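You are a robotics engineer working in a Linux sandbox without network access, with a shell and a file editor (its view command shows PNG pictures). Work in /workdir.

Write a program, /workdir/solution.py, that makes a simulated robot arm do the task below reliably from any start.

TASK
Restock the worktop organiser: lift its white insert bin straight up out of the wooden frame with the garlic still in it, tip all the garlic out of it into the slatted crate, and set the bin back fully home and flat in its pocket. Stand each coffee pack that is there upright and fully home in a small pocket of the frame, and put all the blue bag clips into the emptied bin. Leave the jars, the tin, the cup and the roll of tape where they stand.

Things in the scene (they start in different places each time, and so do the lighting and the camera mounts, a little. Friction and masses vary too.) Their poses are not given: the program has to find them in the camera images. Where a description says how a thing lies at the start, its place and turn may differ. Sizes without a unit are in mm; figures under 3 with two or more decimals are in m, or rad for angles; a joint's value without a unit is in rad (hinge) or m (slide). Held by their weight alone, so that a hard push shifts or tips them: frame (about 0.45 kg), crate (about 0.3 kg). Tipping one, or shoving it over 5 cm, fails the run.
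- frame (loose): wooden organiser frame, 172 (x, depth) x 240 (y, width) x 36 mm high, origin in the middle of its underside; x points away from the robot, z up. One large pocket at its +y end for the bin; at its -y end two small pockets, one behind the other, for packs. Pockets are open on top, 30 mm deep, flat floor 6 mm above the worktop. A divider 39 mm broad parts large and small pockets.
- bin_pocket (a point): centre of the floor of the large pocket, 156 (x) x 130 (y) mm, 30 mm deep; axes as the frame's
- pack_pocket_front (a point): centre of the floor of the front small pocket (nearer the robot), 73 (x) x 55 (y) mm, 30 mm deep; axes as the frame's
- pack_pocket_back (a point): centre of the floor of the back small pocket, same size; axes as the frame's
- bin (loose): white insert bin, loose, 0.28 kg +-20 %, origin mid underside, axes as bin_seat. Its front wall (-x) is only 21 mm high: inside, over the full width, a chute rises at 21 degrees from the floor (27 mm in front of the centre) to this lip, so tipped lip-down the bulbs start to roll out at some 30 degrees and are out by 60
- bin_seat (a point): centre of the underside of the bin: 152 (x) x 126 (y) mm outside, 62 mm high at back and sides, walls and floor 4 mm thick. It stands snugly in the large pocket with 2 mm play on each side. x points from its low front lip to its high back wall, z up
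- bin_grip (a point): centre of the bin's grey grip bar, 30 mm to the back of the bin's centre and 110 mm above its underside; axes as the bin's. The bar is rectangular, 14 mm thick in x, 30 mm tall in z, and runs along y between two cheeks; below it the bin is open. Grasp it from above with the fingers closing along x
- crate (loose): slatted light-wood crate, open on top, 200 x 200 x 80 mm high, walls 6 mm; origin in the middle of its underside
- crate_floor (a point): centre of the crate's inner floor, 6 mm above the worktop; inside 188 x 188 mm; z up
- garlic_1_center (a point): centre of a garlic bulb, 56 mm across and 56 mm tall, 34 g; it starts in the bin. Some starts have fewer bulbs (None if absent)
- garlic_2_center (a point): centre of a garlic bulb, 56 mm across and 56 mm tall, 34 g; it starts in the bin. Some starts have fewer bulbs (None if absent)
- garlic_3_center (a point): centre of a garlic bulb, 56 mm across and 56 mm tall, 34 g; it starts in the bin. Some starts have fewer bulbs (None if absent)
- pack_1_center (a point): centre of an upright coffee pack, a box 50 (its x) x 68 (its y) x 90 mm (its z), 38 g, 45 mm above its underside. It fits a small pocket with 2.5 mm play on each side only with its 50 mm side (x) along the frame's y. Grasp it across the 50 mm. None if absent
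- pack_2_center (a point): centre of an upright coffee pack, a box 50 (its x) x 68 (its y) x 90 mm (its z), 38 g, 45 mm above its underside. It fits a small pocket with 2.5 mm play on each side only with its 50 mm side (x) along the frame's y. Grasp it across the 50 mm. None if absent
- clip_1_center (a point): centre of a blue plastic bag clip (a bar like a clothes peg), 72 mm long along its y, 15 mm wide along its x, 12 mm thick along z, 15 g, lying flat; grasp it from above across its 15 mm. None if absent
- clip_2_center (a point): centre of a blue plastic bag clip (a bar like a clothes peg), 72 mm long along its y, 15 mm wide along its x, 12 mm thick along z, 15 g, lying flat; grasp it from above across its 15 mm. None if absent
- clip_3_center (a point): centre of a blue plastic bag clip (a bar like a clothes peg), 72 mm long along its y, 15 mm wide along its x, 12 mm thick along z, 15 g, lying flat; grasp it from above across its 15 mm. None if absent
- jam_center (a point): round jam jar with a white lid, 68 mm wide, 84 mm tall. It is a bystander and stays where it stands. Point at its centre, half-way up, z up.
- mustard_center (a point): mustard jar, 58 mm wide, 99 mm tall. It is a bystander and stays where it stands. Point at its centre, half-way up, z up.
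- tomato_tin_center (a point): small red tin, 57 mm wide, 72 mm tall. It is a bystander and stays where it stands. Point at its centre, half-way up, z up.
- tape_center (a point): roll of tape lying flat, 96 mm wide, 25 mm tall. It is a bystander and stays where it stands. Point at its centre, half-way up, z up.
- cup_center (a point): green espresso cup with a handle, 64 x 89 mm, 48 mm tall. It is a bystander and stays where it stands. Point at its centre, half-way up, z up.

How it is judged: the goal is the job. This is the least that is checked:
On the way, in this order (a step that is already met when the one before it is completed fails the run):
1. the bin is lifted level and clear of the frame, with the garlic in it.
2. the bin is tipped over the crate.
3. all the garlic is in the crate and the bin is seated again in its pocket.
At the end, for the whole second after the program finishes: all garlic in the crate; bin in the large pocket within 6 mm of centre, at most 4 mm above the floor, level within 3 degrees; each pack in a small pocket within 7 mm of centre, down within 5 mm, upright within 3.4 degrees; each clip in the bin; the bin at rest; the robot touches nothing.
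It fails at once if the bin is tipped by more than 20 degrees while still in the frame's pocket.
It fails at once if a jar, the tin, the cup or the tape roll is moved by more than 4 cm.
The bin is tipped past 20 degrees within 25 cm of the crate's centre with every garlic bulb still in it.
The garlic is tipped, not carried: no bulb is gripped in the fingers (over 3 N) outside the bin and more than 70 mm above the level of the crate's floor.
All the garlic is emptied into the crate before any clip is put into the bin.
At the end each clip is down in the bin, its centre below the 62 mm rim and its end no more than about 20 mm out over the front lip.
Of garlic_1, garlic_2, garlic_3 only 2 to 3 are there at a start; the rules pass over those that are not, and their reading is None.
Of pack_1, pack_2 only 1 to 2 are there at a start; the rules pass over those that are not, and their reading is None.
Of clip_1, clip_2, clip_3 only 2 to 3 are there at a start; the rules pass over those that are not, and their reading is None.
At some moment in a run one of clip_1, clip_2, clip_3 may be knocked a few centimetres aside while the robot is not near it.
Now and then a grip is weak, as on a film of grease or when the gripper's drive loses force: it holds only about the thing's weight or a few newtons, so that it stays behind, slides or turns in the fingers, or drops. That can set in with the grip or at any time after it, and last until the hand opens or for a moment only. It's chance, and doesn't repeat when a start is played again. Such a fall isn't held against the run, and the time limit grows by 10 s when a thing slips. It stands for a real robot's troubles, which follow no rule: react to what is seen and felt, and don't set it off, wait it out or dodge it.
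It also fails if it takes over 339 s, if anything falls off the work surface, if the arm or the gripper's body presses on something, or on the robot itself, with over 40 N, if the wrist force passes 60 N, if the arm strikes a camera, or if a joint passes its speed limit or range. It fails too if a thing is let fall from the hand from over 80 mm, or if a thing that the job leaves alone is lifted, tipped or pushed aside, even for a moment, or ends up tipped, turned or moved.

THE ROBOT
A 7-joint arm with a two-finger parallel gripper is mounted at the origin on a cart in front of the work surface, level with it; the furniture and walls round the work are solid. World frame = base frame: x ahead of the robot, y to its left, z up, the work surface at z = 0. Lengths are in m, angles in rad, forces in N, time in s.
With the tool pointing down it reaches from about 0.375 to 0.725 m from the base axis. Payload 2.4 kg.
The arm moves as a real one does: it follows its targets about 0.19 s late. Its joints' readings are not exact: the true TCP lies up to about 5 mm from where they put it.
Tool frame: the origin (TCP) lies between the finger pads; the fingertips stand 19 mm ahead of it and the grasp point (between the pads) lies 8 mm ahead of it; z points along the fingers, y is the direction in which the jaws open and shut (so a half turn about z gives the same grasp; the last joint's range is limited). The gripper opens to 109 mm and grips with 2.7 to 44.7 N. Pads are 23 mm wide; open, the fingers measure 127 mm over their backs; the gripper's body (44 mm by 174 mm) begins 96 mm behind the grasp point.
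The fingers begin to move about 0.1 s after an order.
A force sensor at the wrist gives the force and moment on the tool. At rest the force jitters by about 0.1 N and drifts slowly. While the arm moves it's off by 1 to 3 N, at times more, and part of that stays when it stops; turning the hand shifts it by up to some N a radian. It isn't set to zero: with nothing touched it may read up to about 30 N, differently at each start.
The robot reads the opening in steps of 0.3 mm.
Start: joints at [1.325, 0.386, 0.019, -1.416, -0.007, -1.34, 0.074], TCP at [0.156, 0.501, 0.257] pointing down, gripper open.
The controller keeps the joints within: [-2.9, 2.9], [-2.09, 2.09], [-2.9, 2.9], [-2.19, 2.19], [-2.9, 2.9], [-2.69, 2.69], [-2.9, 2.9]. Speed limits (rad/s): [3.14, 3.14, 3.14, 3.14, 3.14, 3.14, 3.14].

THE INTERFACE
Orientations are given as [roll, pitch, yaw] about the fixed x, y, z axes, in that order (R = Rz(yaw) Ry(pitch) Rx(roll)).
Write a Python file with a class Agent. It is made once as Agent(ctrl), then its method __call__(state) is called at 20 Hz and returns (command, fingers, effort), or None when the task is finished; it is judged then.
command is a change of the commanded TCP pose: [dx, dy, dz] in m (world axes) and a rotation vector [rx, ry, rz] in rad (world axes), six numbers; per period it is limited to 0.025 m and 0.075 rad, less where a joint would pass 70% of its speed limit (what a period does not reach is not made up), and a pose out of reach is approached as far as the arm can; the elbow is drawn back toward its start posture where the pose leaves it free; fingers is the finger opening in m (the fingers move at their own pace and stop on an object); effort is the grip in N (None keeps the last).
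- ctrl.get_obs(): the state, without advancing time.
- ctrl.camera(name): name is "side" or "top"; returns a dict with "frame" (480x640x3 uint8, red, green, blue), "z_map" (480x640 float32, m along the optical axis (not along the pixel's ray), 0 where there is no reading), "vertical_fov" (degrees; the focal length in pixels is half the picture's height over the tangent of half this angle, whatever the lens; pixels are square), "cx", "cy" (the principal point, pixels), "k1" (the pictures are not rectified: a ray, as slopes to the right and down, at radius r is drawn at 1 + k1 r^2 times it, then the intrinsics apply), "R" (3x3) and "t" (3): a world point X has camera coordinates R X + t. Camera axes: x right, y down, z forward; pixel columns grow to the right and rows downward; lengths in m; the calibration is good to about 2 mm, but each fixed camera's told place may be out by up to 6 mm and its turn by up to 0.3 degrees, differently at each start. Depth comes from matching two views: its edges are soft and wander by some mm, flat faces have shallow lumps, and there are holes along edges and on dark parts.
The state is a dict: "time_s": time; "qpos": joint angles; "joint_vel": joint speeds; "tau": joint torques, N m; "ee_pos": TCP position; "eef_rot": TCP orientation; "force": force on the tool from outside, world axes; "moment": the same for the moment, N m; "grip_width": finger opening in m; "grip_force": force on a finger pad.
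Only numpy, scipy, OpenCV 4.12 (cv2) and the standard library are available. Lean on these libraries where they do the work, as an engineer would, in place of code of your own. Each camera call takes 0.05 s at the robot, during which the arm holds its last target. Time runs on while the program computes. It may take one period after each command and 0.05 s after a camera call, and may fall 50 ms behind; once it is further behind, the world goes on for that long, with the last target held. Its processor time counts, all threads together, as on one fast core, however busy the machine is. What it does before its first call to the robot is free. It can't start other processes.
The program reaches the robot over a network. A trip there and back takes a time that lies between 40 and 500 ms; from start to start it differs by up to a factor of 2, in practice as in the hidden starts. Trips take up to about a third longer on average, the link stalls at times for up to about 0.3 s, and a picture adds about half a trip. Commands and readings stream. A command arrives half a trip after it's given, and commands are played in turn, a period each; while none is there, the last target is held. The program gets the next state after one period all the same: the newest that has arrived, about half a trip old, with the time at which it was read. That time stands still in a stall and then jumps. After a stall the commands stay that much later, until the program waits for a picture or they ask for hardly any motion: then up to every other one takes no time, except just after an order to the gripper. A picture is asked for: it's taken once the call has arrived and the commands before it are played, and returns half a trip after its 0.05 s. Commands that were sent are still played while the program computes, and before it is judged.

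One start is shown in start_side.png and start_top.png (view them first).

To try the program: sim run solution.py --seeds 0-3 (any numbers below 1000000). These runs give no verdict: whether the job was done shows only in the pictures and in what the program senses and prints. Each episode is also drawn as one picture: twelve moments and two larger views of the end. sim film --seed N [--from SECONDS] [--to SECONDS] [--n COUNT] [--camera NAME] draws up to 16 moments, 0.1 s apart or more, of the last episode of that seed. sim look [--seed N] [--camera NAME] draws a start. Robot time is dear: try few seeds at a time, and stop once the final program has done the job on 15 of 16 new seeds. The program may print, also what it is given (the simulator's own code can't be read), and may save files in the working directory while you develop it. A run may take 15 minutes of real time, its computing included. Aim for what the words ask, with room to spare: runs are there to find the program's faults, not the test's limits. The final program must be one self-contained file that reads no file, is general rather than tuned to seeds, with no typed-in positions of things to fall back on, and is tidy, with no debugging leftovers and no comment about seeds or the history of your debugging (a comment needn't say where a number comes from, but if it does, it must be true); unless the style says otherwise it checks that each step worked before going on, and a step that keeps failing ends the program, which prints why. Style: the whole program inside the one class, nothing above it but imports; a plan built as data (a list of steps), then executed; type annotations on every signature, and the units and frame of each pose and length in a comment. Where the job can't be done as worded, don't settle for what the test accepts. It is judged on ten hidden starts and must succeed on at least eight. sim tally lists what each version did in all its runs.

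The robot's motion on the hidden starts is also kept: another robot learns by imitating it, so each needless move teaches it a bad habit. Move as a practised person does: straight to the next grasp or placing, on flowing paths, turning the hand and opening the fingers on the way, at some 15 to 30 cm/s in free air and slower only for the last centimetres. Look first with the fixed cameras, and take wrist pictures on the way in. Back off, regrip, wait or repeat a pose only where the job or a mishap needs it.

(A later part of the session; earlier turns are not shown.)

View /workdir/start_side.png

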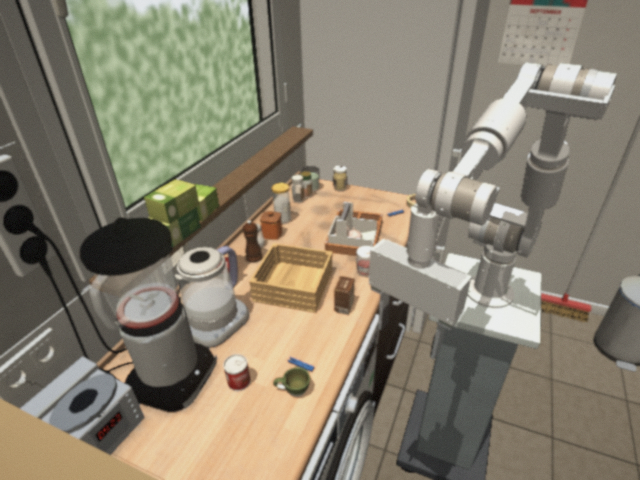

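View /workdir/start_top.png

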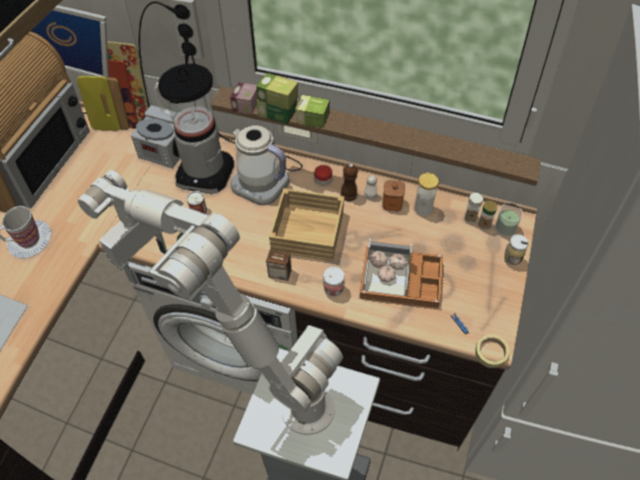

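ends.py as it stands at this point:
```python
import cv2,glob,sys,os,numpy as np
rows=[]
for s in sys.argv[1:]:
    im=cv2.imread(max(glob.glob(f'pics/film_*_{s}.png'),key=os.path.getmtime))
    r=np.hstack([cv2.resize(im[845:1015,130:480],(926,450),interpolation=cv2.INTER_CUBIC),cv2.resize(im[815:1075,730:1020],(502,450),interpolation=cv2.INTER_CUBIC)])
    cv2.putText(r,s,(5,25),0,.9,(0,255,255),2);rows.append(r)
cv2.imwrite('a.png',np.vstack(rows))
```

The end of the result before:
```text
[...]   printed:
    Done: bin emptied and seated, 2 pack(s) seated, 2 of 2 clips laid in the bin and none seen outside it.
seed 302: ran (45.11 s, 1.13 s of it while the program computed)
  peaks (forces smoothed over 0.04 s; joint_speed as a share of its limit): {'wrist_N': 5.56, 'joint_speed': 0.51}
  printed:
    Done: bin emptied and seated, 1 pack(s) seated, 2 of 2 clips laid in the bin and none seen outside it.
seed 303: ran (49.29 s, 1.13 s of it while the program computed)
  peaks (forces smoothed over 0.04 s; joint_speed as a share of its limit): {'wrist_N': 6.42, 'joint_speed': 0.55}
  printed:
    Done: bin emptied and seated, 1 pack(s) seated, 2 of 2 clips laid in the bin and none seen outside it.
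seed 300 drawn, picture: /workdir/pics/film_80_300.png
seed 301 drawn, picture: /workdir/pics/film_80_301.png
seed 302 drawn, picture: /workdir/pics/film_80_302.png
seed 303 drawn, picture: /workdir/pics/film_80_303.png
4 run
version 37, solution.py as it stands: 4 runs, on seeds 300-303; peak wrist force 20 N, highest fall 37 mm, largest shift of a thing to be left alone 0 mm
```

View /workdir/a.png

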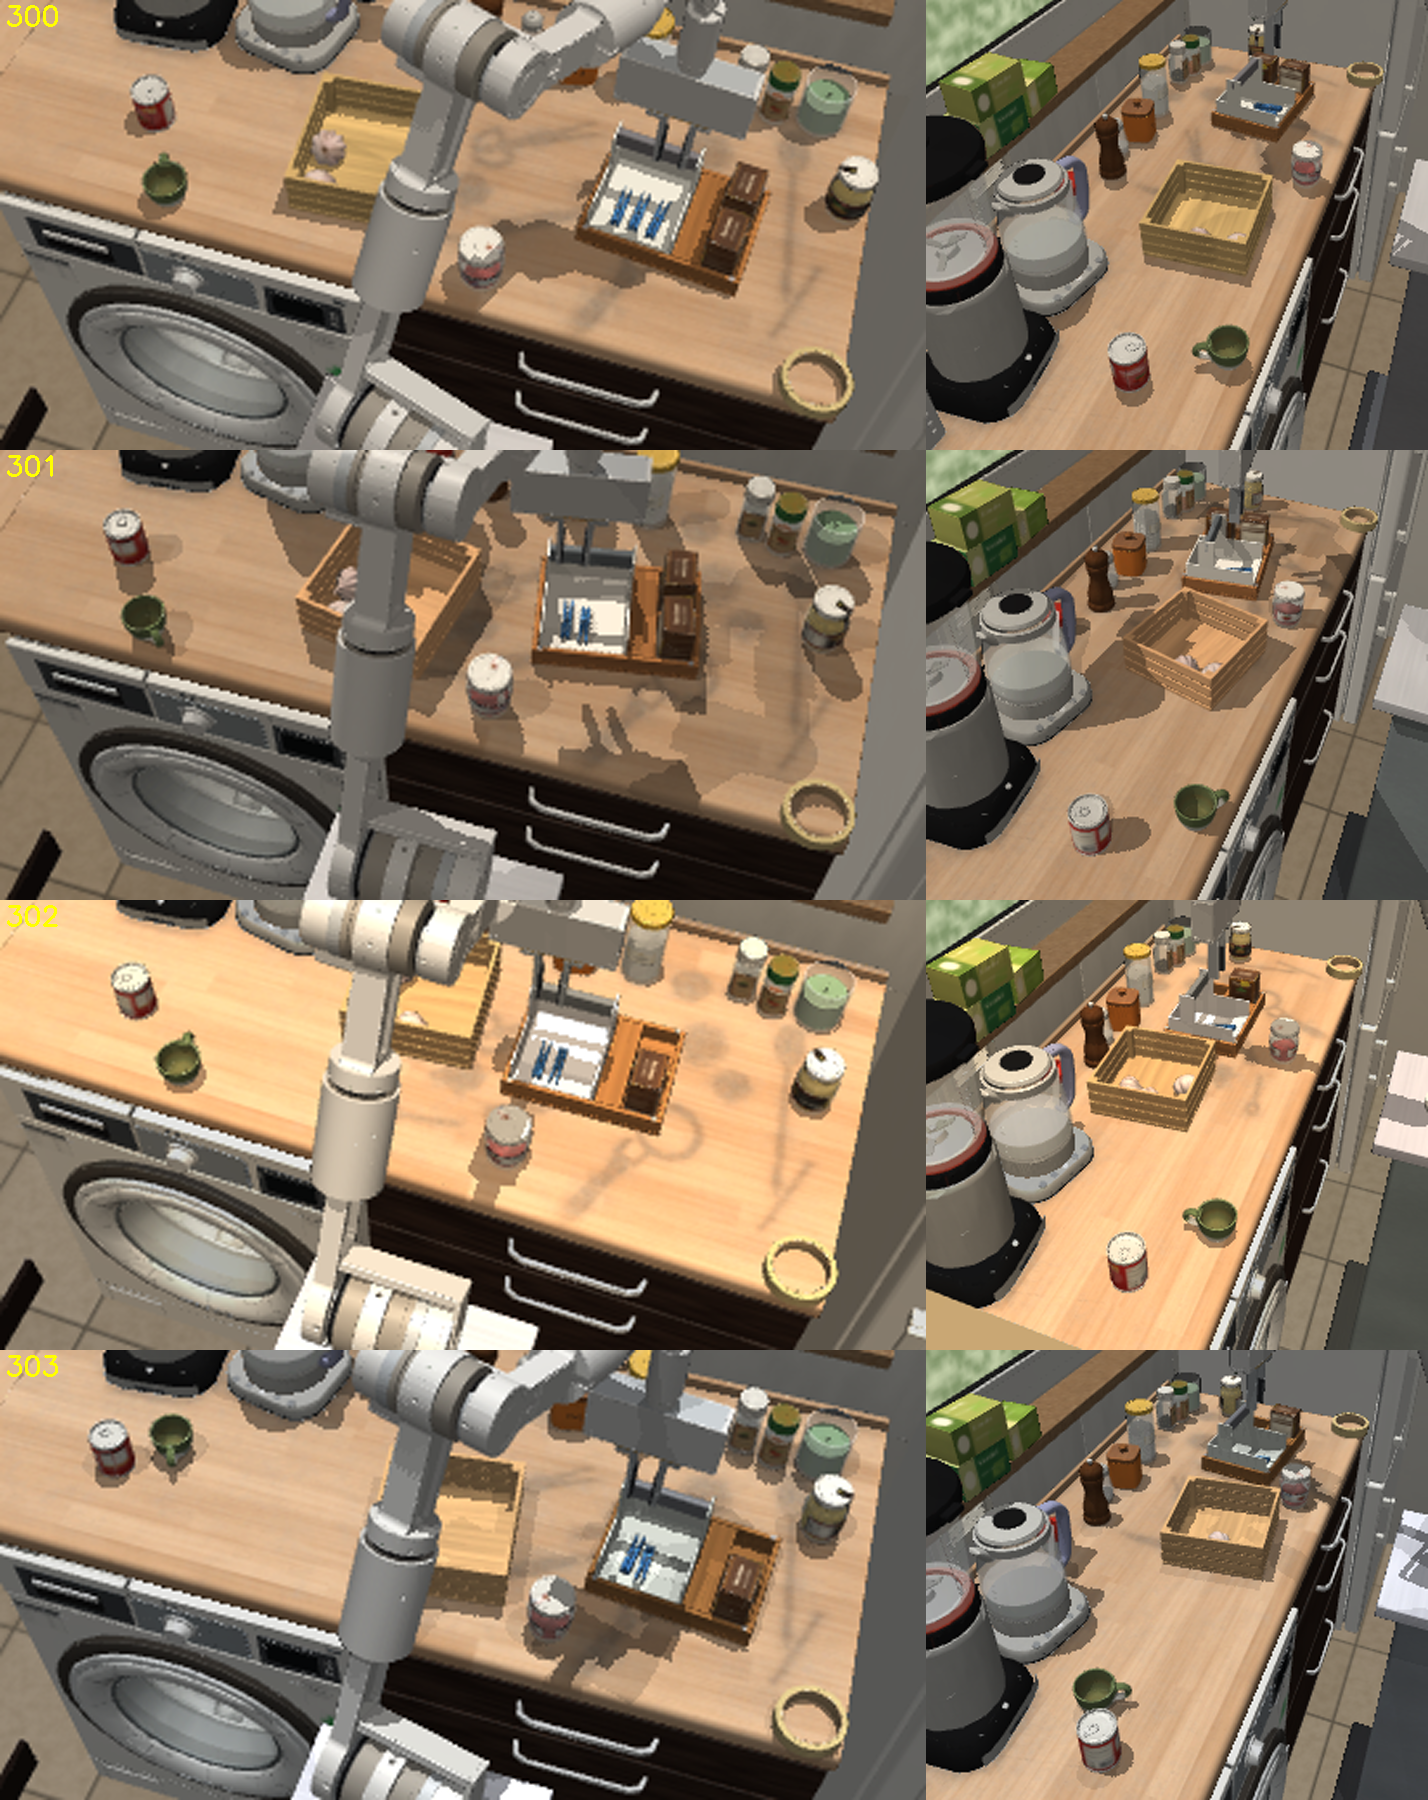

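```bash
cd /workdir && cat > zoom.py <<'EOF'
import cv2,numpy as np,subprocess,sys
R=[]
for spec in sys.argv[1:]:
    s,a,b=spec.split(':')
    f=subprocess.run(f'sim film --seed {s} --from {a} --to {b} --n 4 --camera side',shell=True,capture_output=True,text=True).stdout.split()[1]
    im=cv2.imread(f);w,h=600,450
    R.append(np.hstack([cv2.resize(im[r+150:r+330,c+170:c+350],(400,400),interpolation=cv2.INTER_CUBIC) for r in(0,h) for c in(0,w)]))
cv2.imwrite('a.png',np.vstack(R))
EOF
python3 zoom.py 301:0:56 301:8:11
```

View /workdir/a.png

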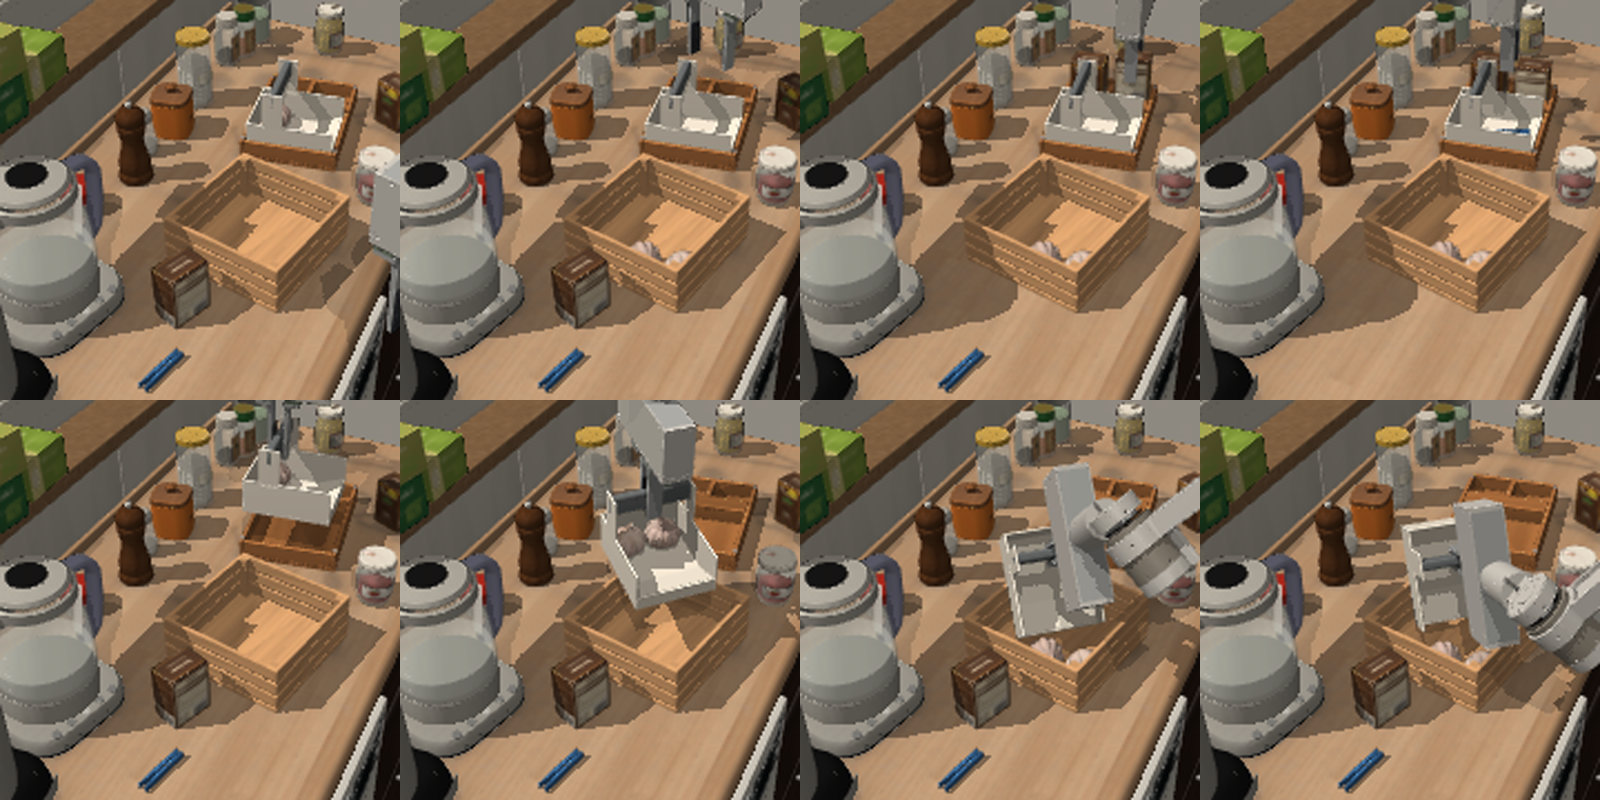

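```bash
cd /workdir && sed -i 's/r=np.hstack(\[cv2.resize(im\[845/r=np.hstack([cv2.resize(im[70:200,65:210],(502,450),interpolation=cv2.INTER_CUBIC),cv2.resize(im[845/' ends.py && sim run solution.py --seeds 304-307 | grep -v drawn && python3 ends.py 304 305 306 307; sim tally | tail -1
```

View /workdir/a.png

```text
seed 304: ran (45.56 s, 1.15 s of it while the program computed)
  peaks (forces smoothed over 0.04 s; joint_speed as a share of its limit): {'wrist_N': 21.34, 'joint_speed': 0.5}
  printed:
    Done: bin emptied and seated, 1 pack(s) seated, 2 of 2 clips laid in the bin and none seen outside it.
seed 305: ran (64.55 s, 1.93 s of it while the program computed)
  peaks (forces smoothed over 0.04 s; joint_speed as a share of its limit): {'wrist_N': 5.34, 'joint_speed': 0.53}
  printed:
    32.2 s: 'seat a pack' failed: the pack slipped out of the fingers
    Done: bin emptied and seated, 2 pack(s) seated, 2 of 2 clips laid in the bin and none seen outside it.
seed 306: ran (48.43 s, 1.53 s of it while the program computed)
  peaks (forces smoothed over 0.04 s; joint_speed as a share of its limit): {'wrist_N': 10.96, 'joint_speed': 0.53}
  printed:
    Done: bin emptied and seated, 1 pack(s) seated, 2 of 2 clips laid in the bin and none seen outside it.
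seed 307: ran (56.98 s, 1.32 s of it while the program computed)
  peaks (forces smoothed over 0.04 s; joint_speed as a share of its limit): {'wrist_N': 4.92, 'joint_speed': 0.42}
  printed:
    46.4 s: 'put a clip in the bin' failed: the clip slipped out of the fingers
    Done: bin emptied and seated, 1 pack(s) seated, 3 of 3 clips laid in the bin and none seen outside it.
4 run
version 37, solution.py as it stands: 8 runs, on seeds 300-307; peak wrist force 21 N, highest fall 42 mm, largest shift of a thing to be left alone 0 mm
```

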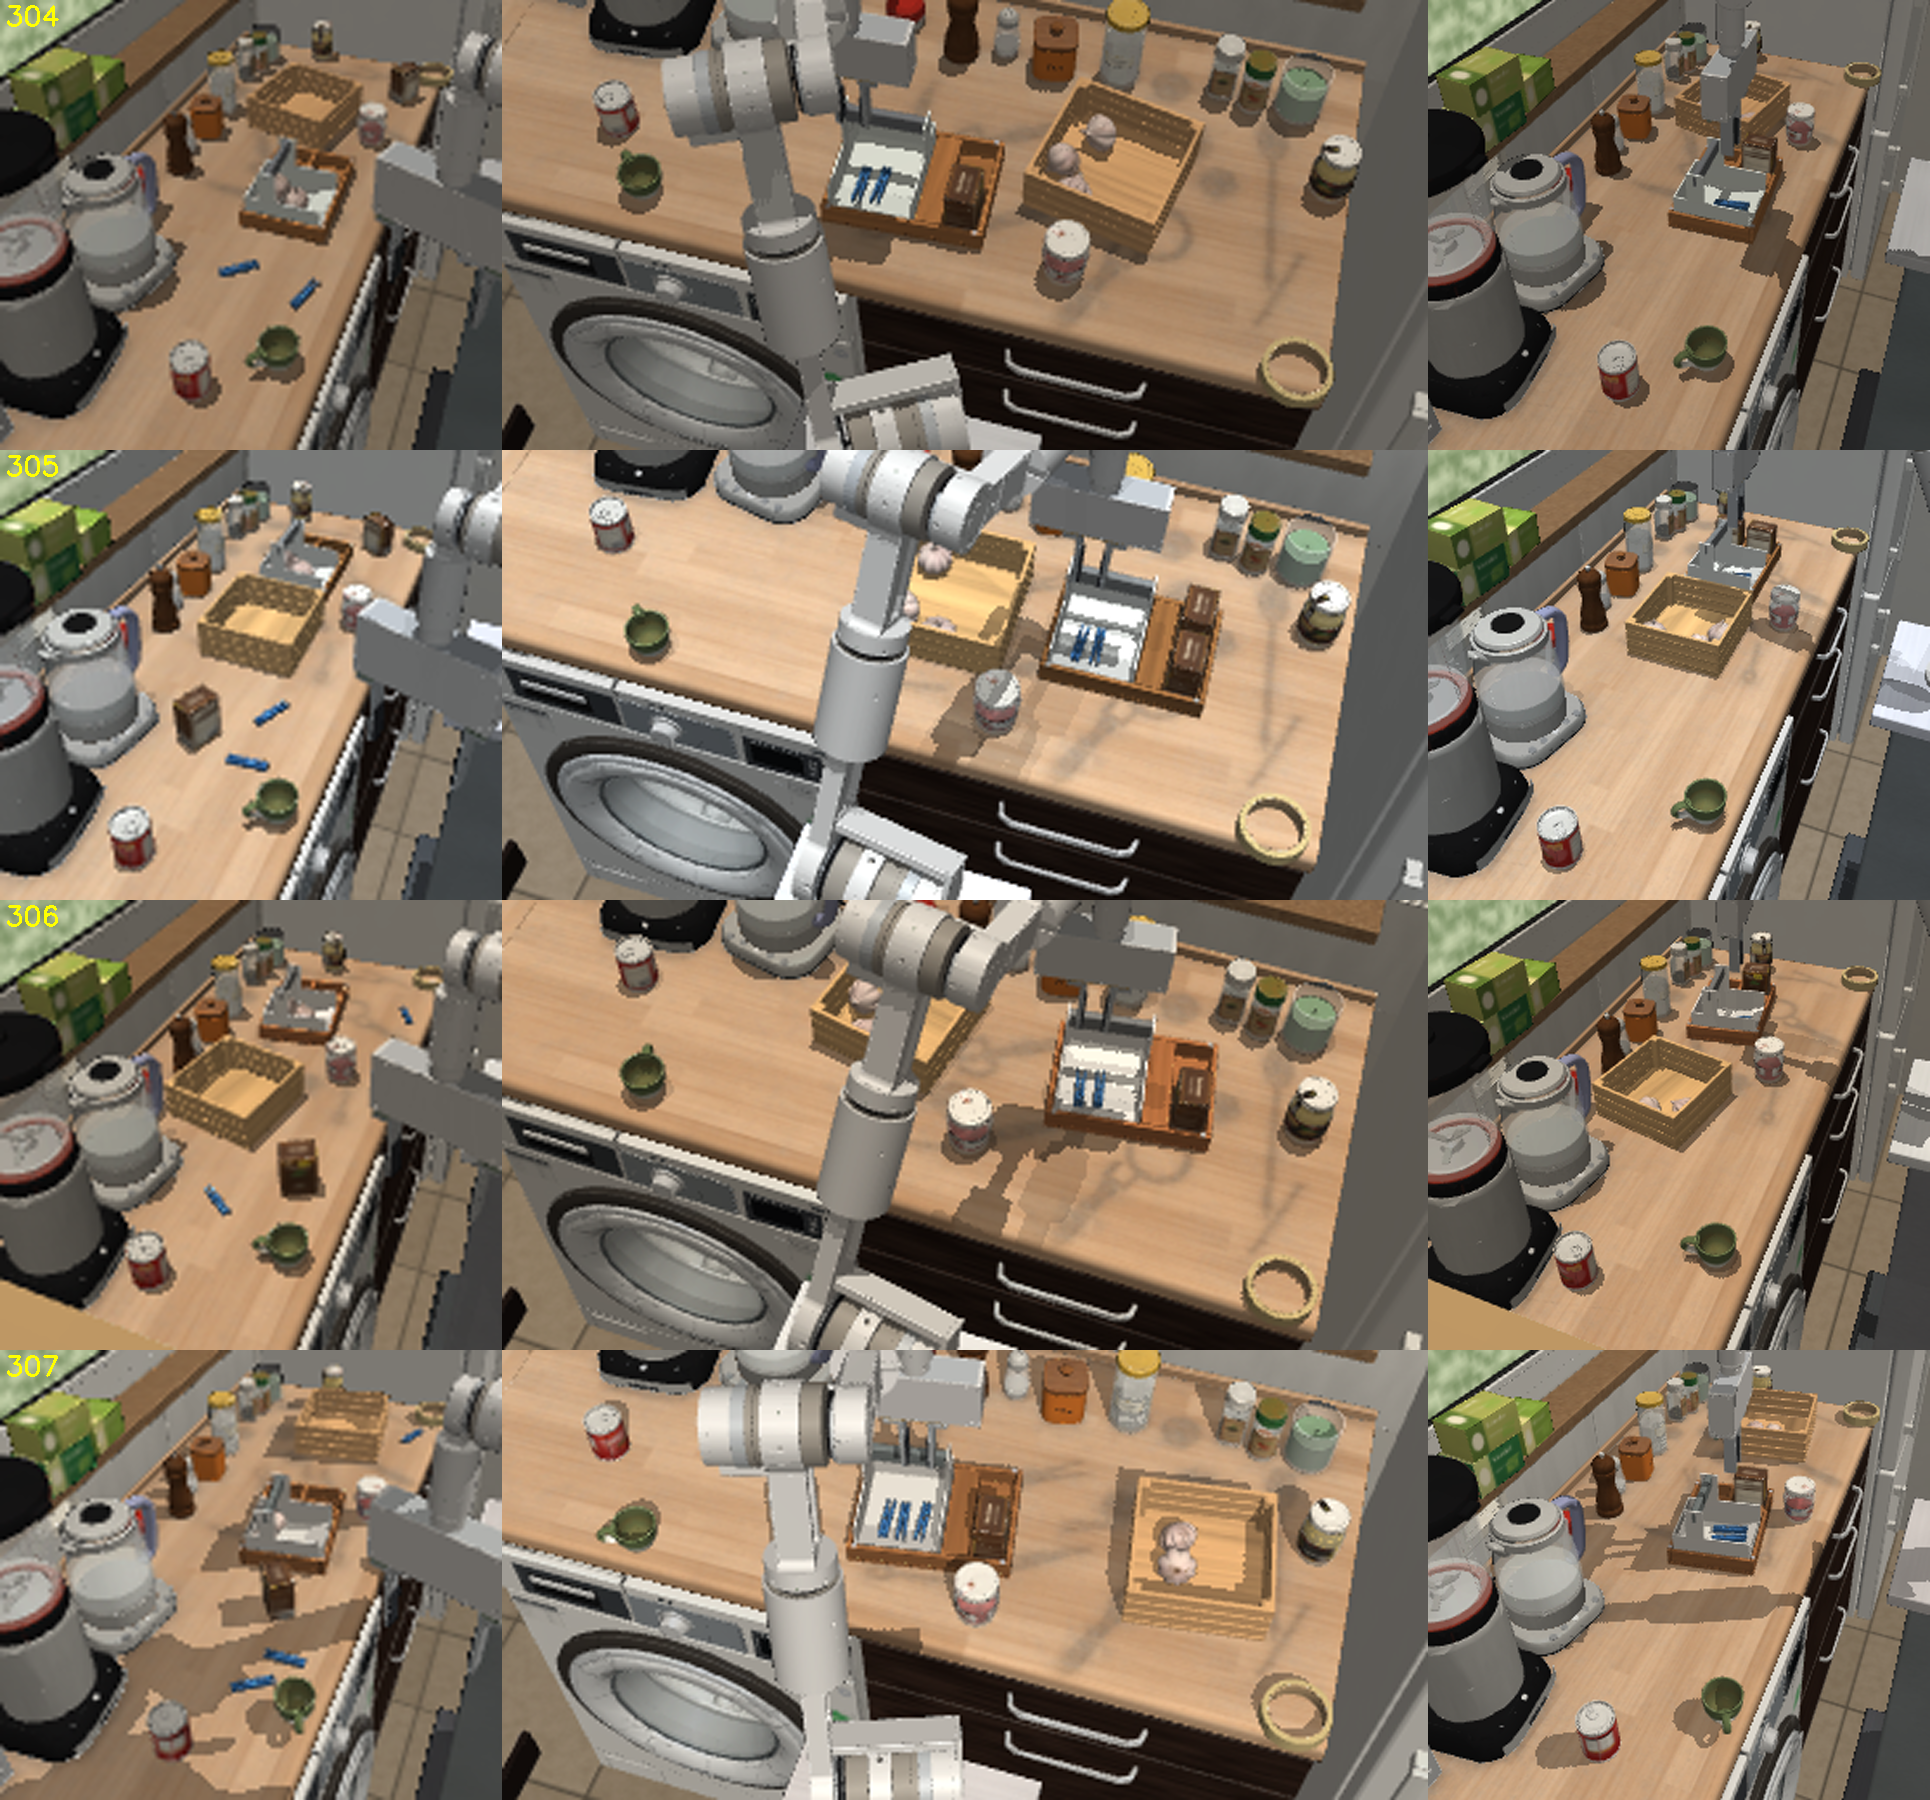

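```bash
cd /workdir && sim run solution.py --seeds 308-311 | grep -v drawn && python3 ends.py 308 309 310 311; sim tally | tail -1
```

View /workdir/a.png

```text
seed 308: ran (62.25 s, 1.36 s of it while the program computed)
  peaks (forces smoothed over 0.04 s; joint_speed as a share of its limit): {'wrist_N': 14.71, 'joint_speed': 0.56}
  printed:
    Done: bin emptied and seated, 2 pack(s) seated, 3 of 3 clips laid in the bin and none seen outside it.
seed 309: ran (58.11 s, 1.49 s of it while the program computed)
  peaks (forces smoothed over 0.04 s; joint_speed as a share of its limit): {'wrist_N': 18.62, 'joint_speed': 0.39}
  printed:
    18.4 s: 'seat the bin' failed: the bin caught on the pocket's rim
    Done: bin emptied and seated, 1 pack(s) seated, 3 of 3 clips laid in the bin and none seen outside it.
seed 310: ran (69.47 s, 1.68 s of it while the program computed)
  peaks (forces smoothed over 0.04 s; joint_speed as a share of its limit): {'wrist_N': 7.8, 'joint_speed': 0.35}
  printed:
    57.1 s: 'put a clip in the bin' failed: the clip slipped out of the fingers
    Done: bin emptied and seated, 2 pack(s) seated, 3 of 3 clips laid in the bin and none seen outside it.
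seed 311: ran (69.0 s, 2.05 s of it while the program computed)
  peaks (forces smoothed over 0.04 s; joint_speed as a share of its limit): {'wrist_N': 13.29, 'joint_speed': 0.44}
  printed:
    32.4 s: 'seat a pack' failed: the pack slipped out of the fingers
    Done: bin emptied and seated, 2 pack(s) seated, 3 of 3 clips laid in the bin and none seen outside it.
4 run
version 37, solution.py as it stands: 12 runs, on seeds 300-311; peak wrist force 21 N, highest fall 47 mm, largest shift of a thing to be left alone 0 mm
```

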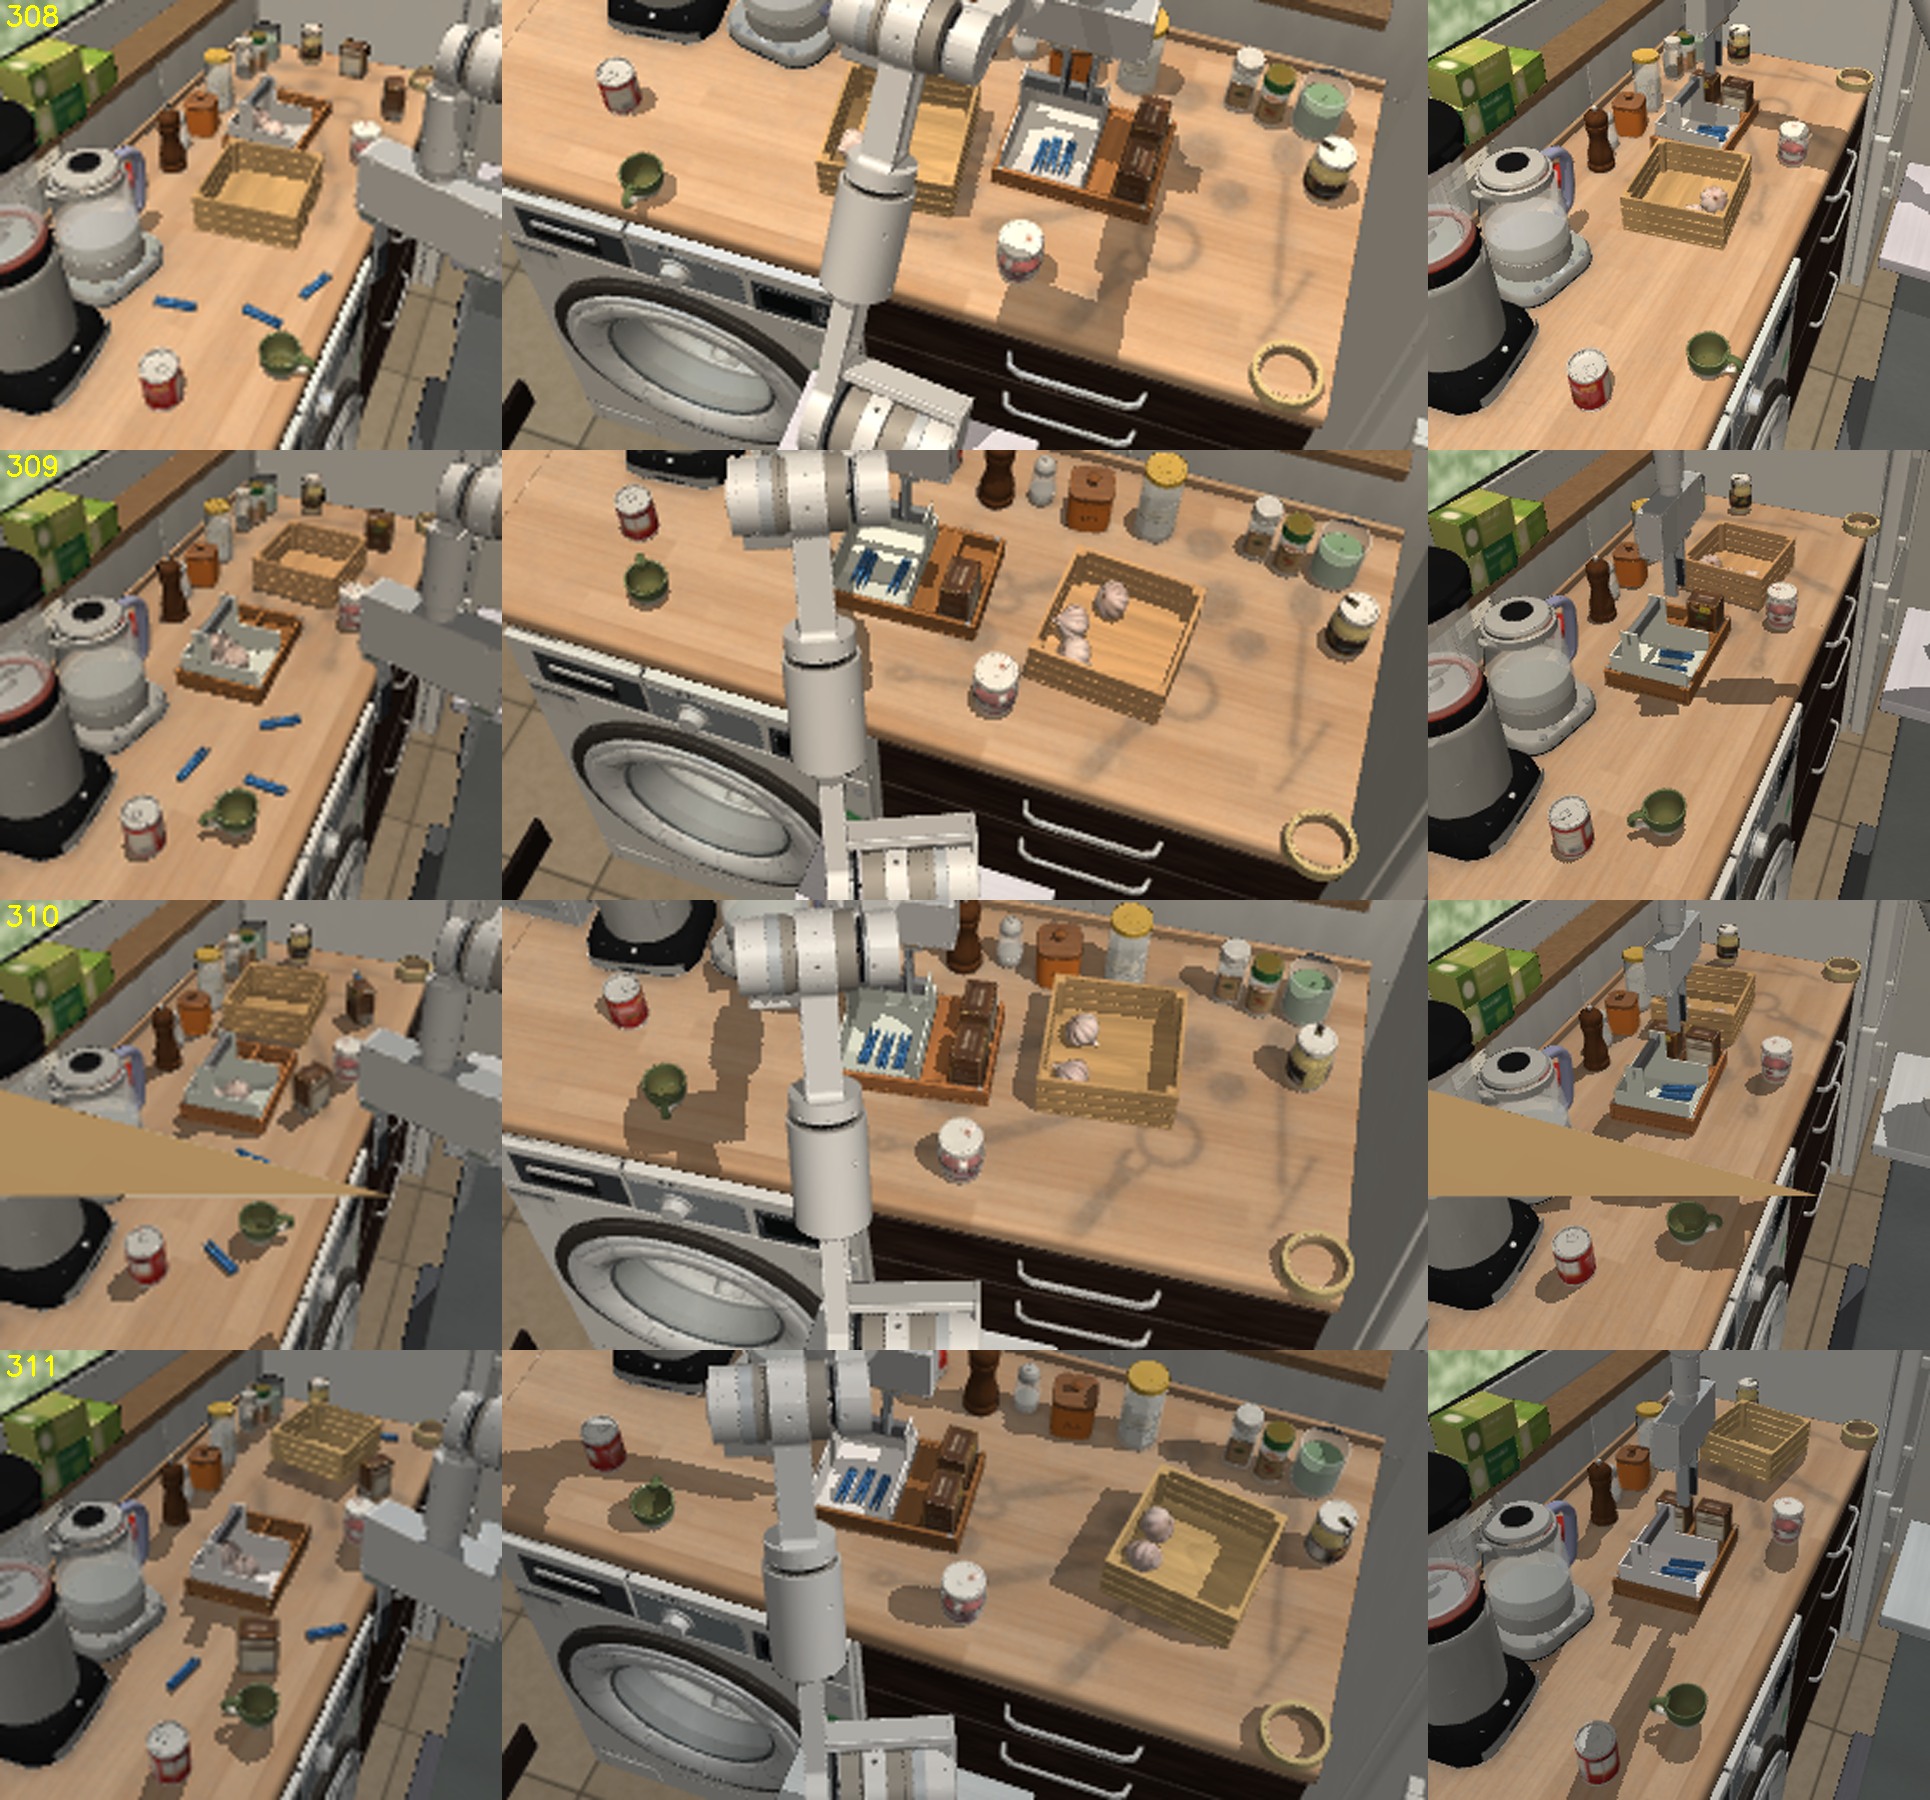

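```bash
cd /workdir && sim run solution.py --seeds 312-315 | grep -v drawn && python3 ends.py 312 313 314 315; sim tally | tail -1
```

View /workdir/a.png

```text
seed 312: ran (59.03 s, 1.52 s of it while the program computed)
  peaks (forces smoothed over 0.04 s; joint_speed as a share of its limit): {'wrist_N': 15.93, 'joint_speed': 0.53}
  printed:
    Done: bin emptied and seated, 2 pack(s) seated, 2 of 2 clips laid in the bin and none seen outside it.
seed 313: ran (41.79 s, 1.13 s of it while the program computed)
  peaks (forces smoothed over 0.04 s; joint_speed as a share of its limit): {'wrist_N': 8.28, 'joint_speed': 0.5}
  printed:
    Done: bin emptied and seated, 1 pack(s) seated, 2 of 2 clips laid in the bin and none seen outside it.
seed 314: ran (43.57 s, 1.19 s of it while the program computed)
  peaks (forces smoothed over 0.04 s; joint_speed as a share of its limit): {'wrist_N': 5.34, 'joint_speed': 0.62}
  printed:
    Done: bin emptied and seated, 1 pack(s) seated, 2 of 2 clips laid in the bin and none seen outside it.
seed 315: ran (44.83 s, 1.2 s of it while the program computed)
  peaks (forces smoothed over 0.04 s; joint_speed as a share of its limit): {'wrist_N': 6.79, 'joint_speed': 0.37}
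  printed:
    Done: bin emptied and seated, 1 pack(s) seated, 2 of 2 clips laid in the bin and none seen outside it.
4 run
version 37, solution.py as it stands: 16 runs, on seeds 300-315; peak wrist force 21 N, highest fall 58 mm, largest shift of a thing to be left alone 0 mm
```

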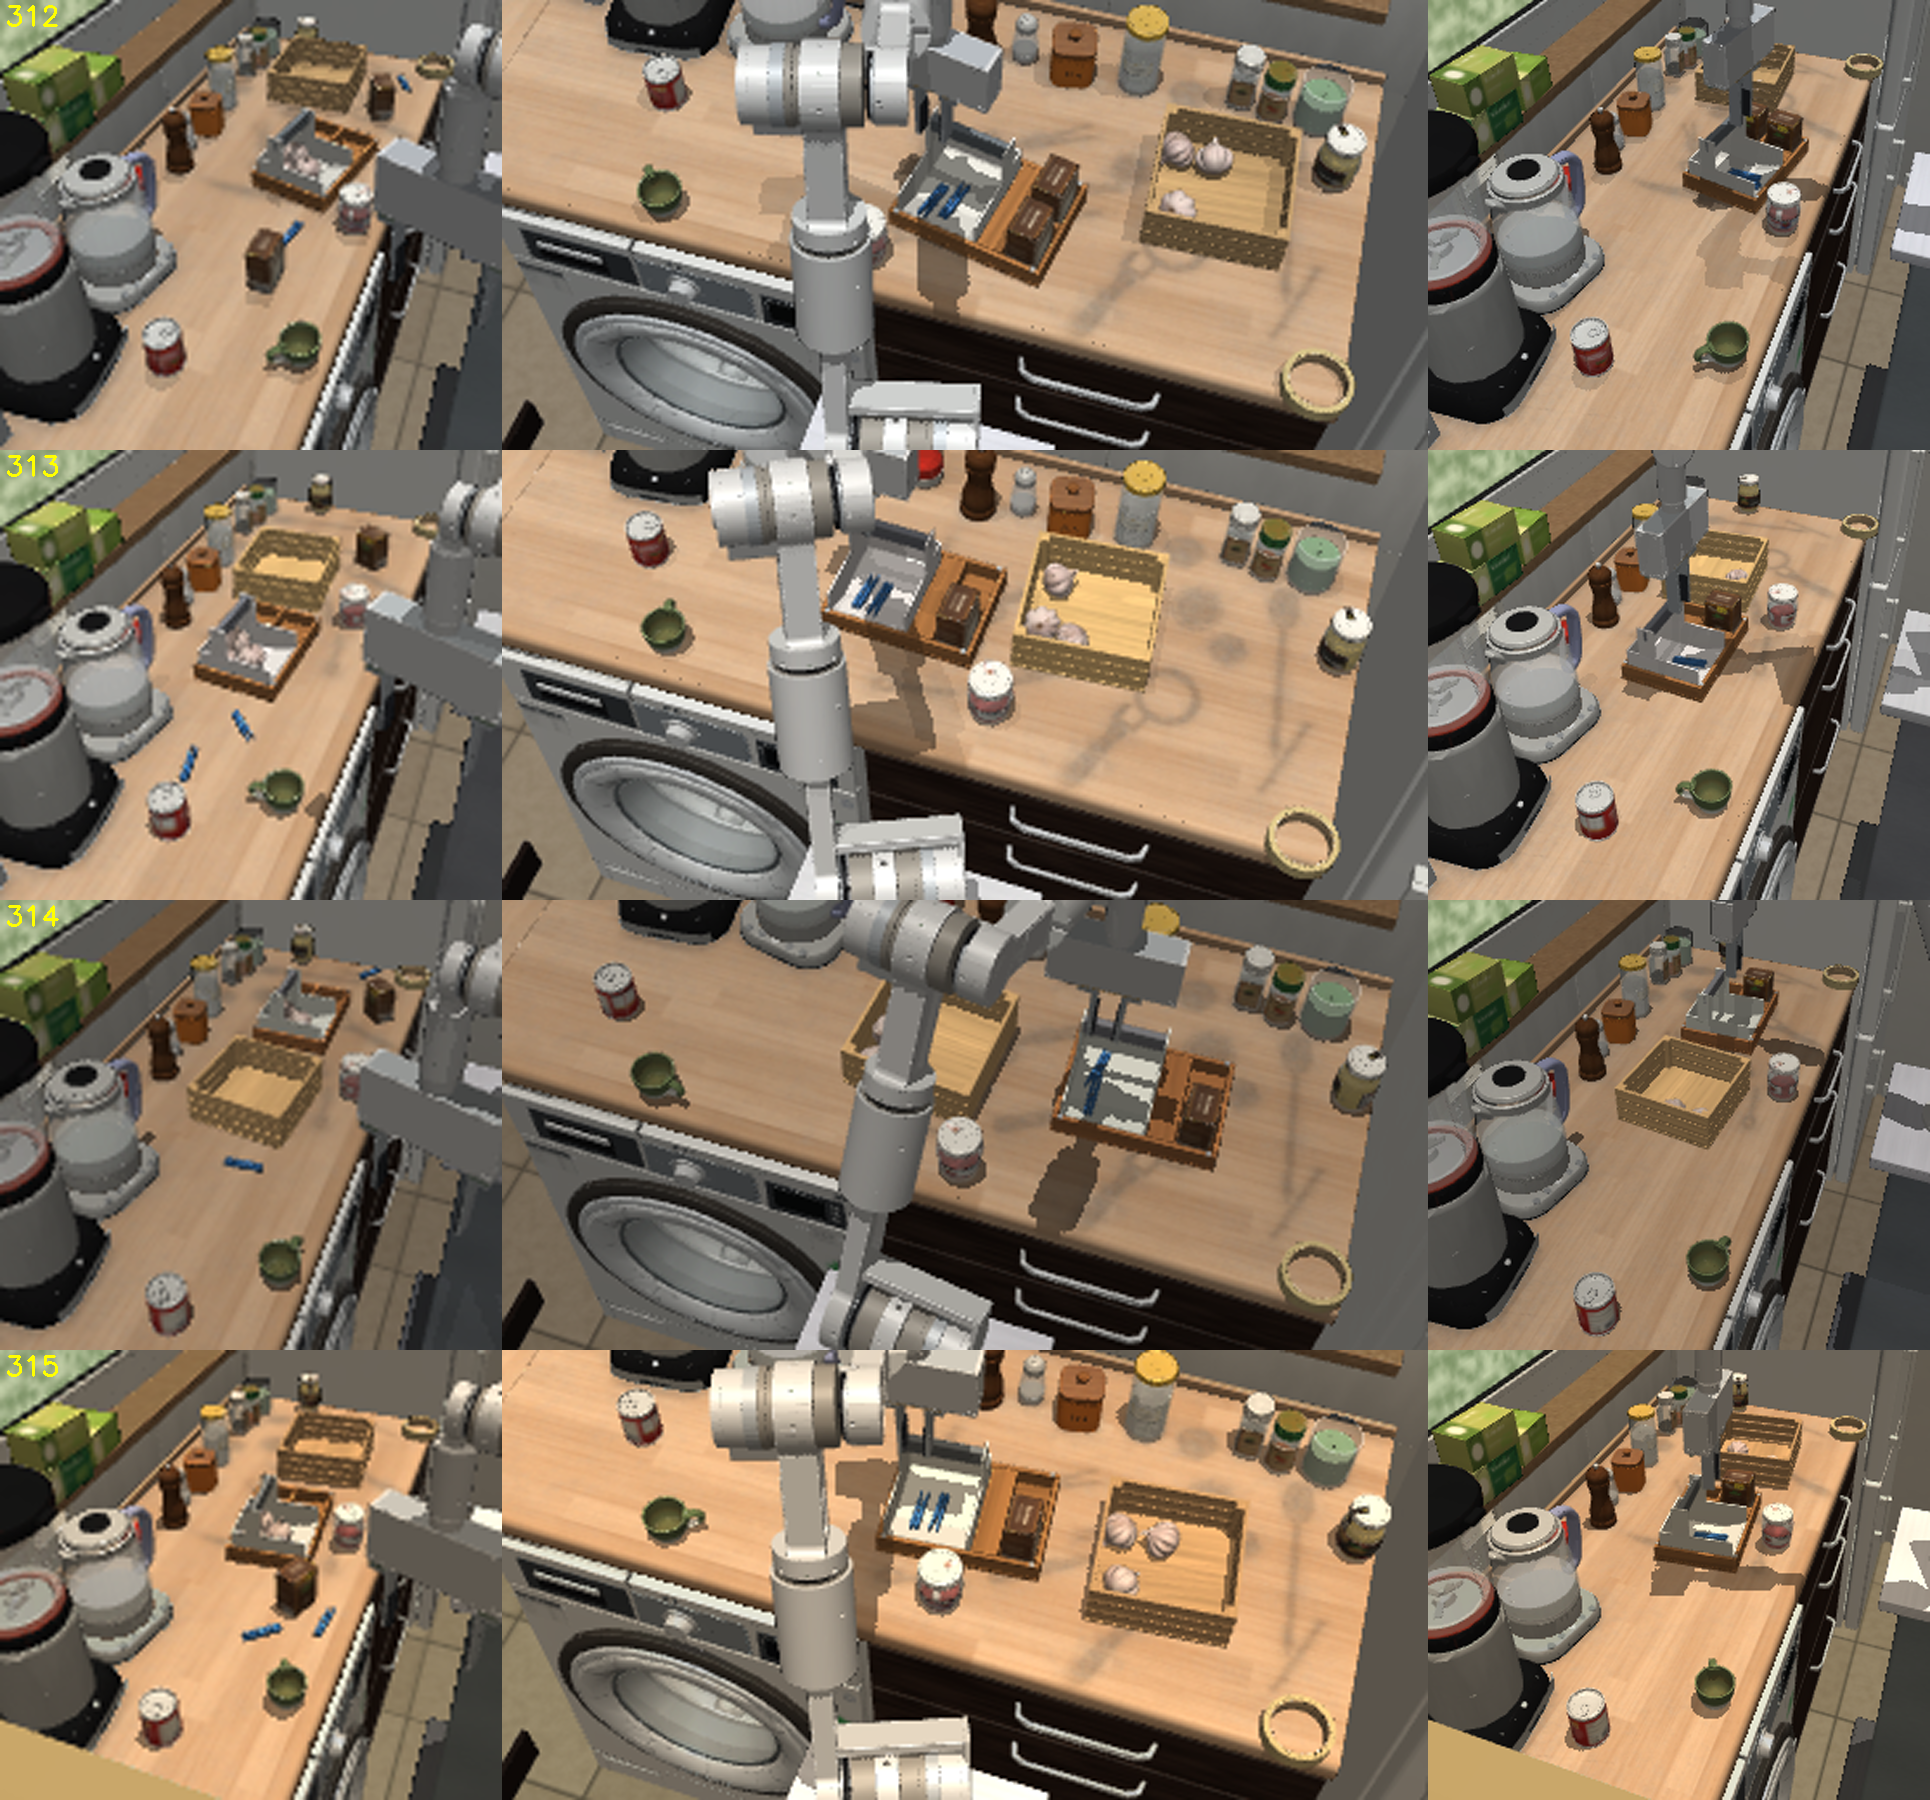

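```bash
cd /workdir && f=$(sim film --seed 314 --from 32 --to 43.4 --n 4 --camera top | awk '{print $2}'); python3 - "$f" <<'EOF'
import cv2,sys,numpy as np,ast
im=cv2.imread(sys.argv[1]);cv2.imwrite('a.png',np.hstack([cv2.resize(im[r+195:r+285,c+325:c+415],(400,400),interpolation=cv2.INTER_CUBIC) for r in(0,450) for c in(0,600)]))
t=ast.parse(open('solution.py').read());print({type(n).__name__ for n in t.body})
print('unannotated',[f.name for f in ast.walk(t) if isinstance(f,ast.FunctionDef) and (f.returns is None or any(a.annotation is None and a.arg!='self' for a in f.args.args))])
EOF
grep -niE 'seed|debug|open\(|pickle|todo|lambda' solution.py; python3 lint.py; md5sum solution.py; wc -l solution.py; sim tally | awk -F'alone ' '$2+0>0'
```

View /workdir/a.png

```text
{'ClassDef', 'Import', 'ImportFrom'}
unannotated []
8d8cd06d7190c36cd36ad07f7b0b6ea4  solution.py
1431 solution.py
```

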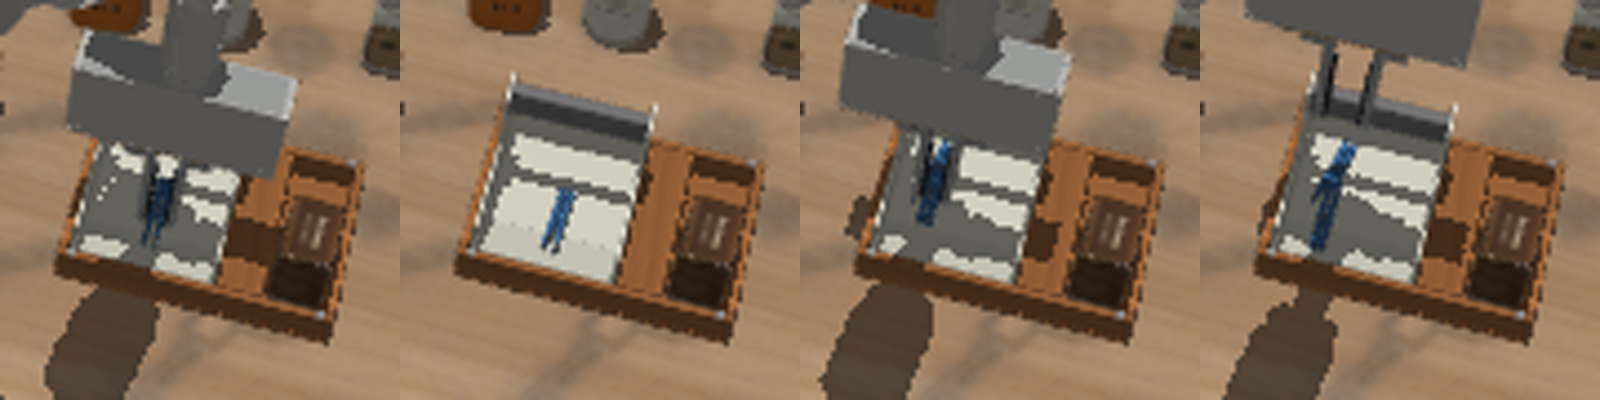

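```bash
cd /workdir && sim tally | cut -c1-200
```

```text
versions 1-25: 47 runs
version 26, dbg_4.py: 1 runs, on seeds 4; peak wrist force 5 N, highest fall 51 mm, largest shift of a thing to be left alone 0 mm
version 27, dbg_9.py: 1 runs, on seeds 9; peak wrist force 5 N, highest fall 52 mm, largest shift of a thing to be left alone 0 mm
version 28, dbg_6.py: 1 runs, on seeds 6; peak wrist force 5 N, highest fall 65 mm, largest shift of a thing to be left alone 0 mm
version 29, dbg_5.py: 1 runs, on seeds 5; peak wrist force 9 N, highest fall 50 mm, largest shift of a thing to be left alone 0 mm
version 30, dbg.py: 4 runs, on seeds 12-15; peak wrist force 26 N, highest fall 38 mm, largest shift of a thing to be left alone 0 mm
version 31, dbg_15.py: 1 runs, on seeds 15; peak wrist force 7 N, highest fall 26 mm, largest shift of a thing to be left alone 0 mm
version 32, dbg_1.py: 1 runs, on seeds 1; peak wrist force 10 N, highest fall 108 mm, largest shift of a thing to be left alone 0 mm
version 33, solution.py: 4 runs, on seeds 100-103; peak wrist force 39 N, highest fall 64 mm, largest shift of a thing to be left alone 0 mm
version 34, dbg.py: 2 runs, on seeds 100,102; peak wrist force 38 N, highest fall 36 mm, largest shift of a thing to be left alone 0 mm
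version 35, dbg.py: 12 runs, on seeds 200-211; peak wrist force 0 N, highest fall 0 mm, largest shift of a thing to be left alone 0 mm
version 36, dbg_100.py: 1 runs, on seeds 100; peak wrist force 8 N, highest fall 13 mm, largest shift of a thing to be left alone 0 mm
version 37, solution.py as it stands: 16 runs, on seeds 300-315; peak wrist force 21 N, highest fall 58 mm, largest shift of a thing to be left alone 0 mm
```

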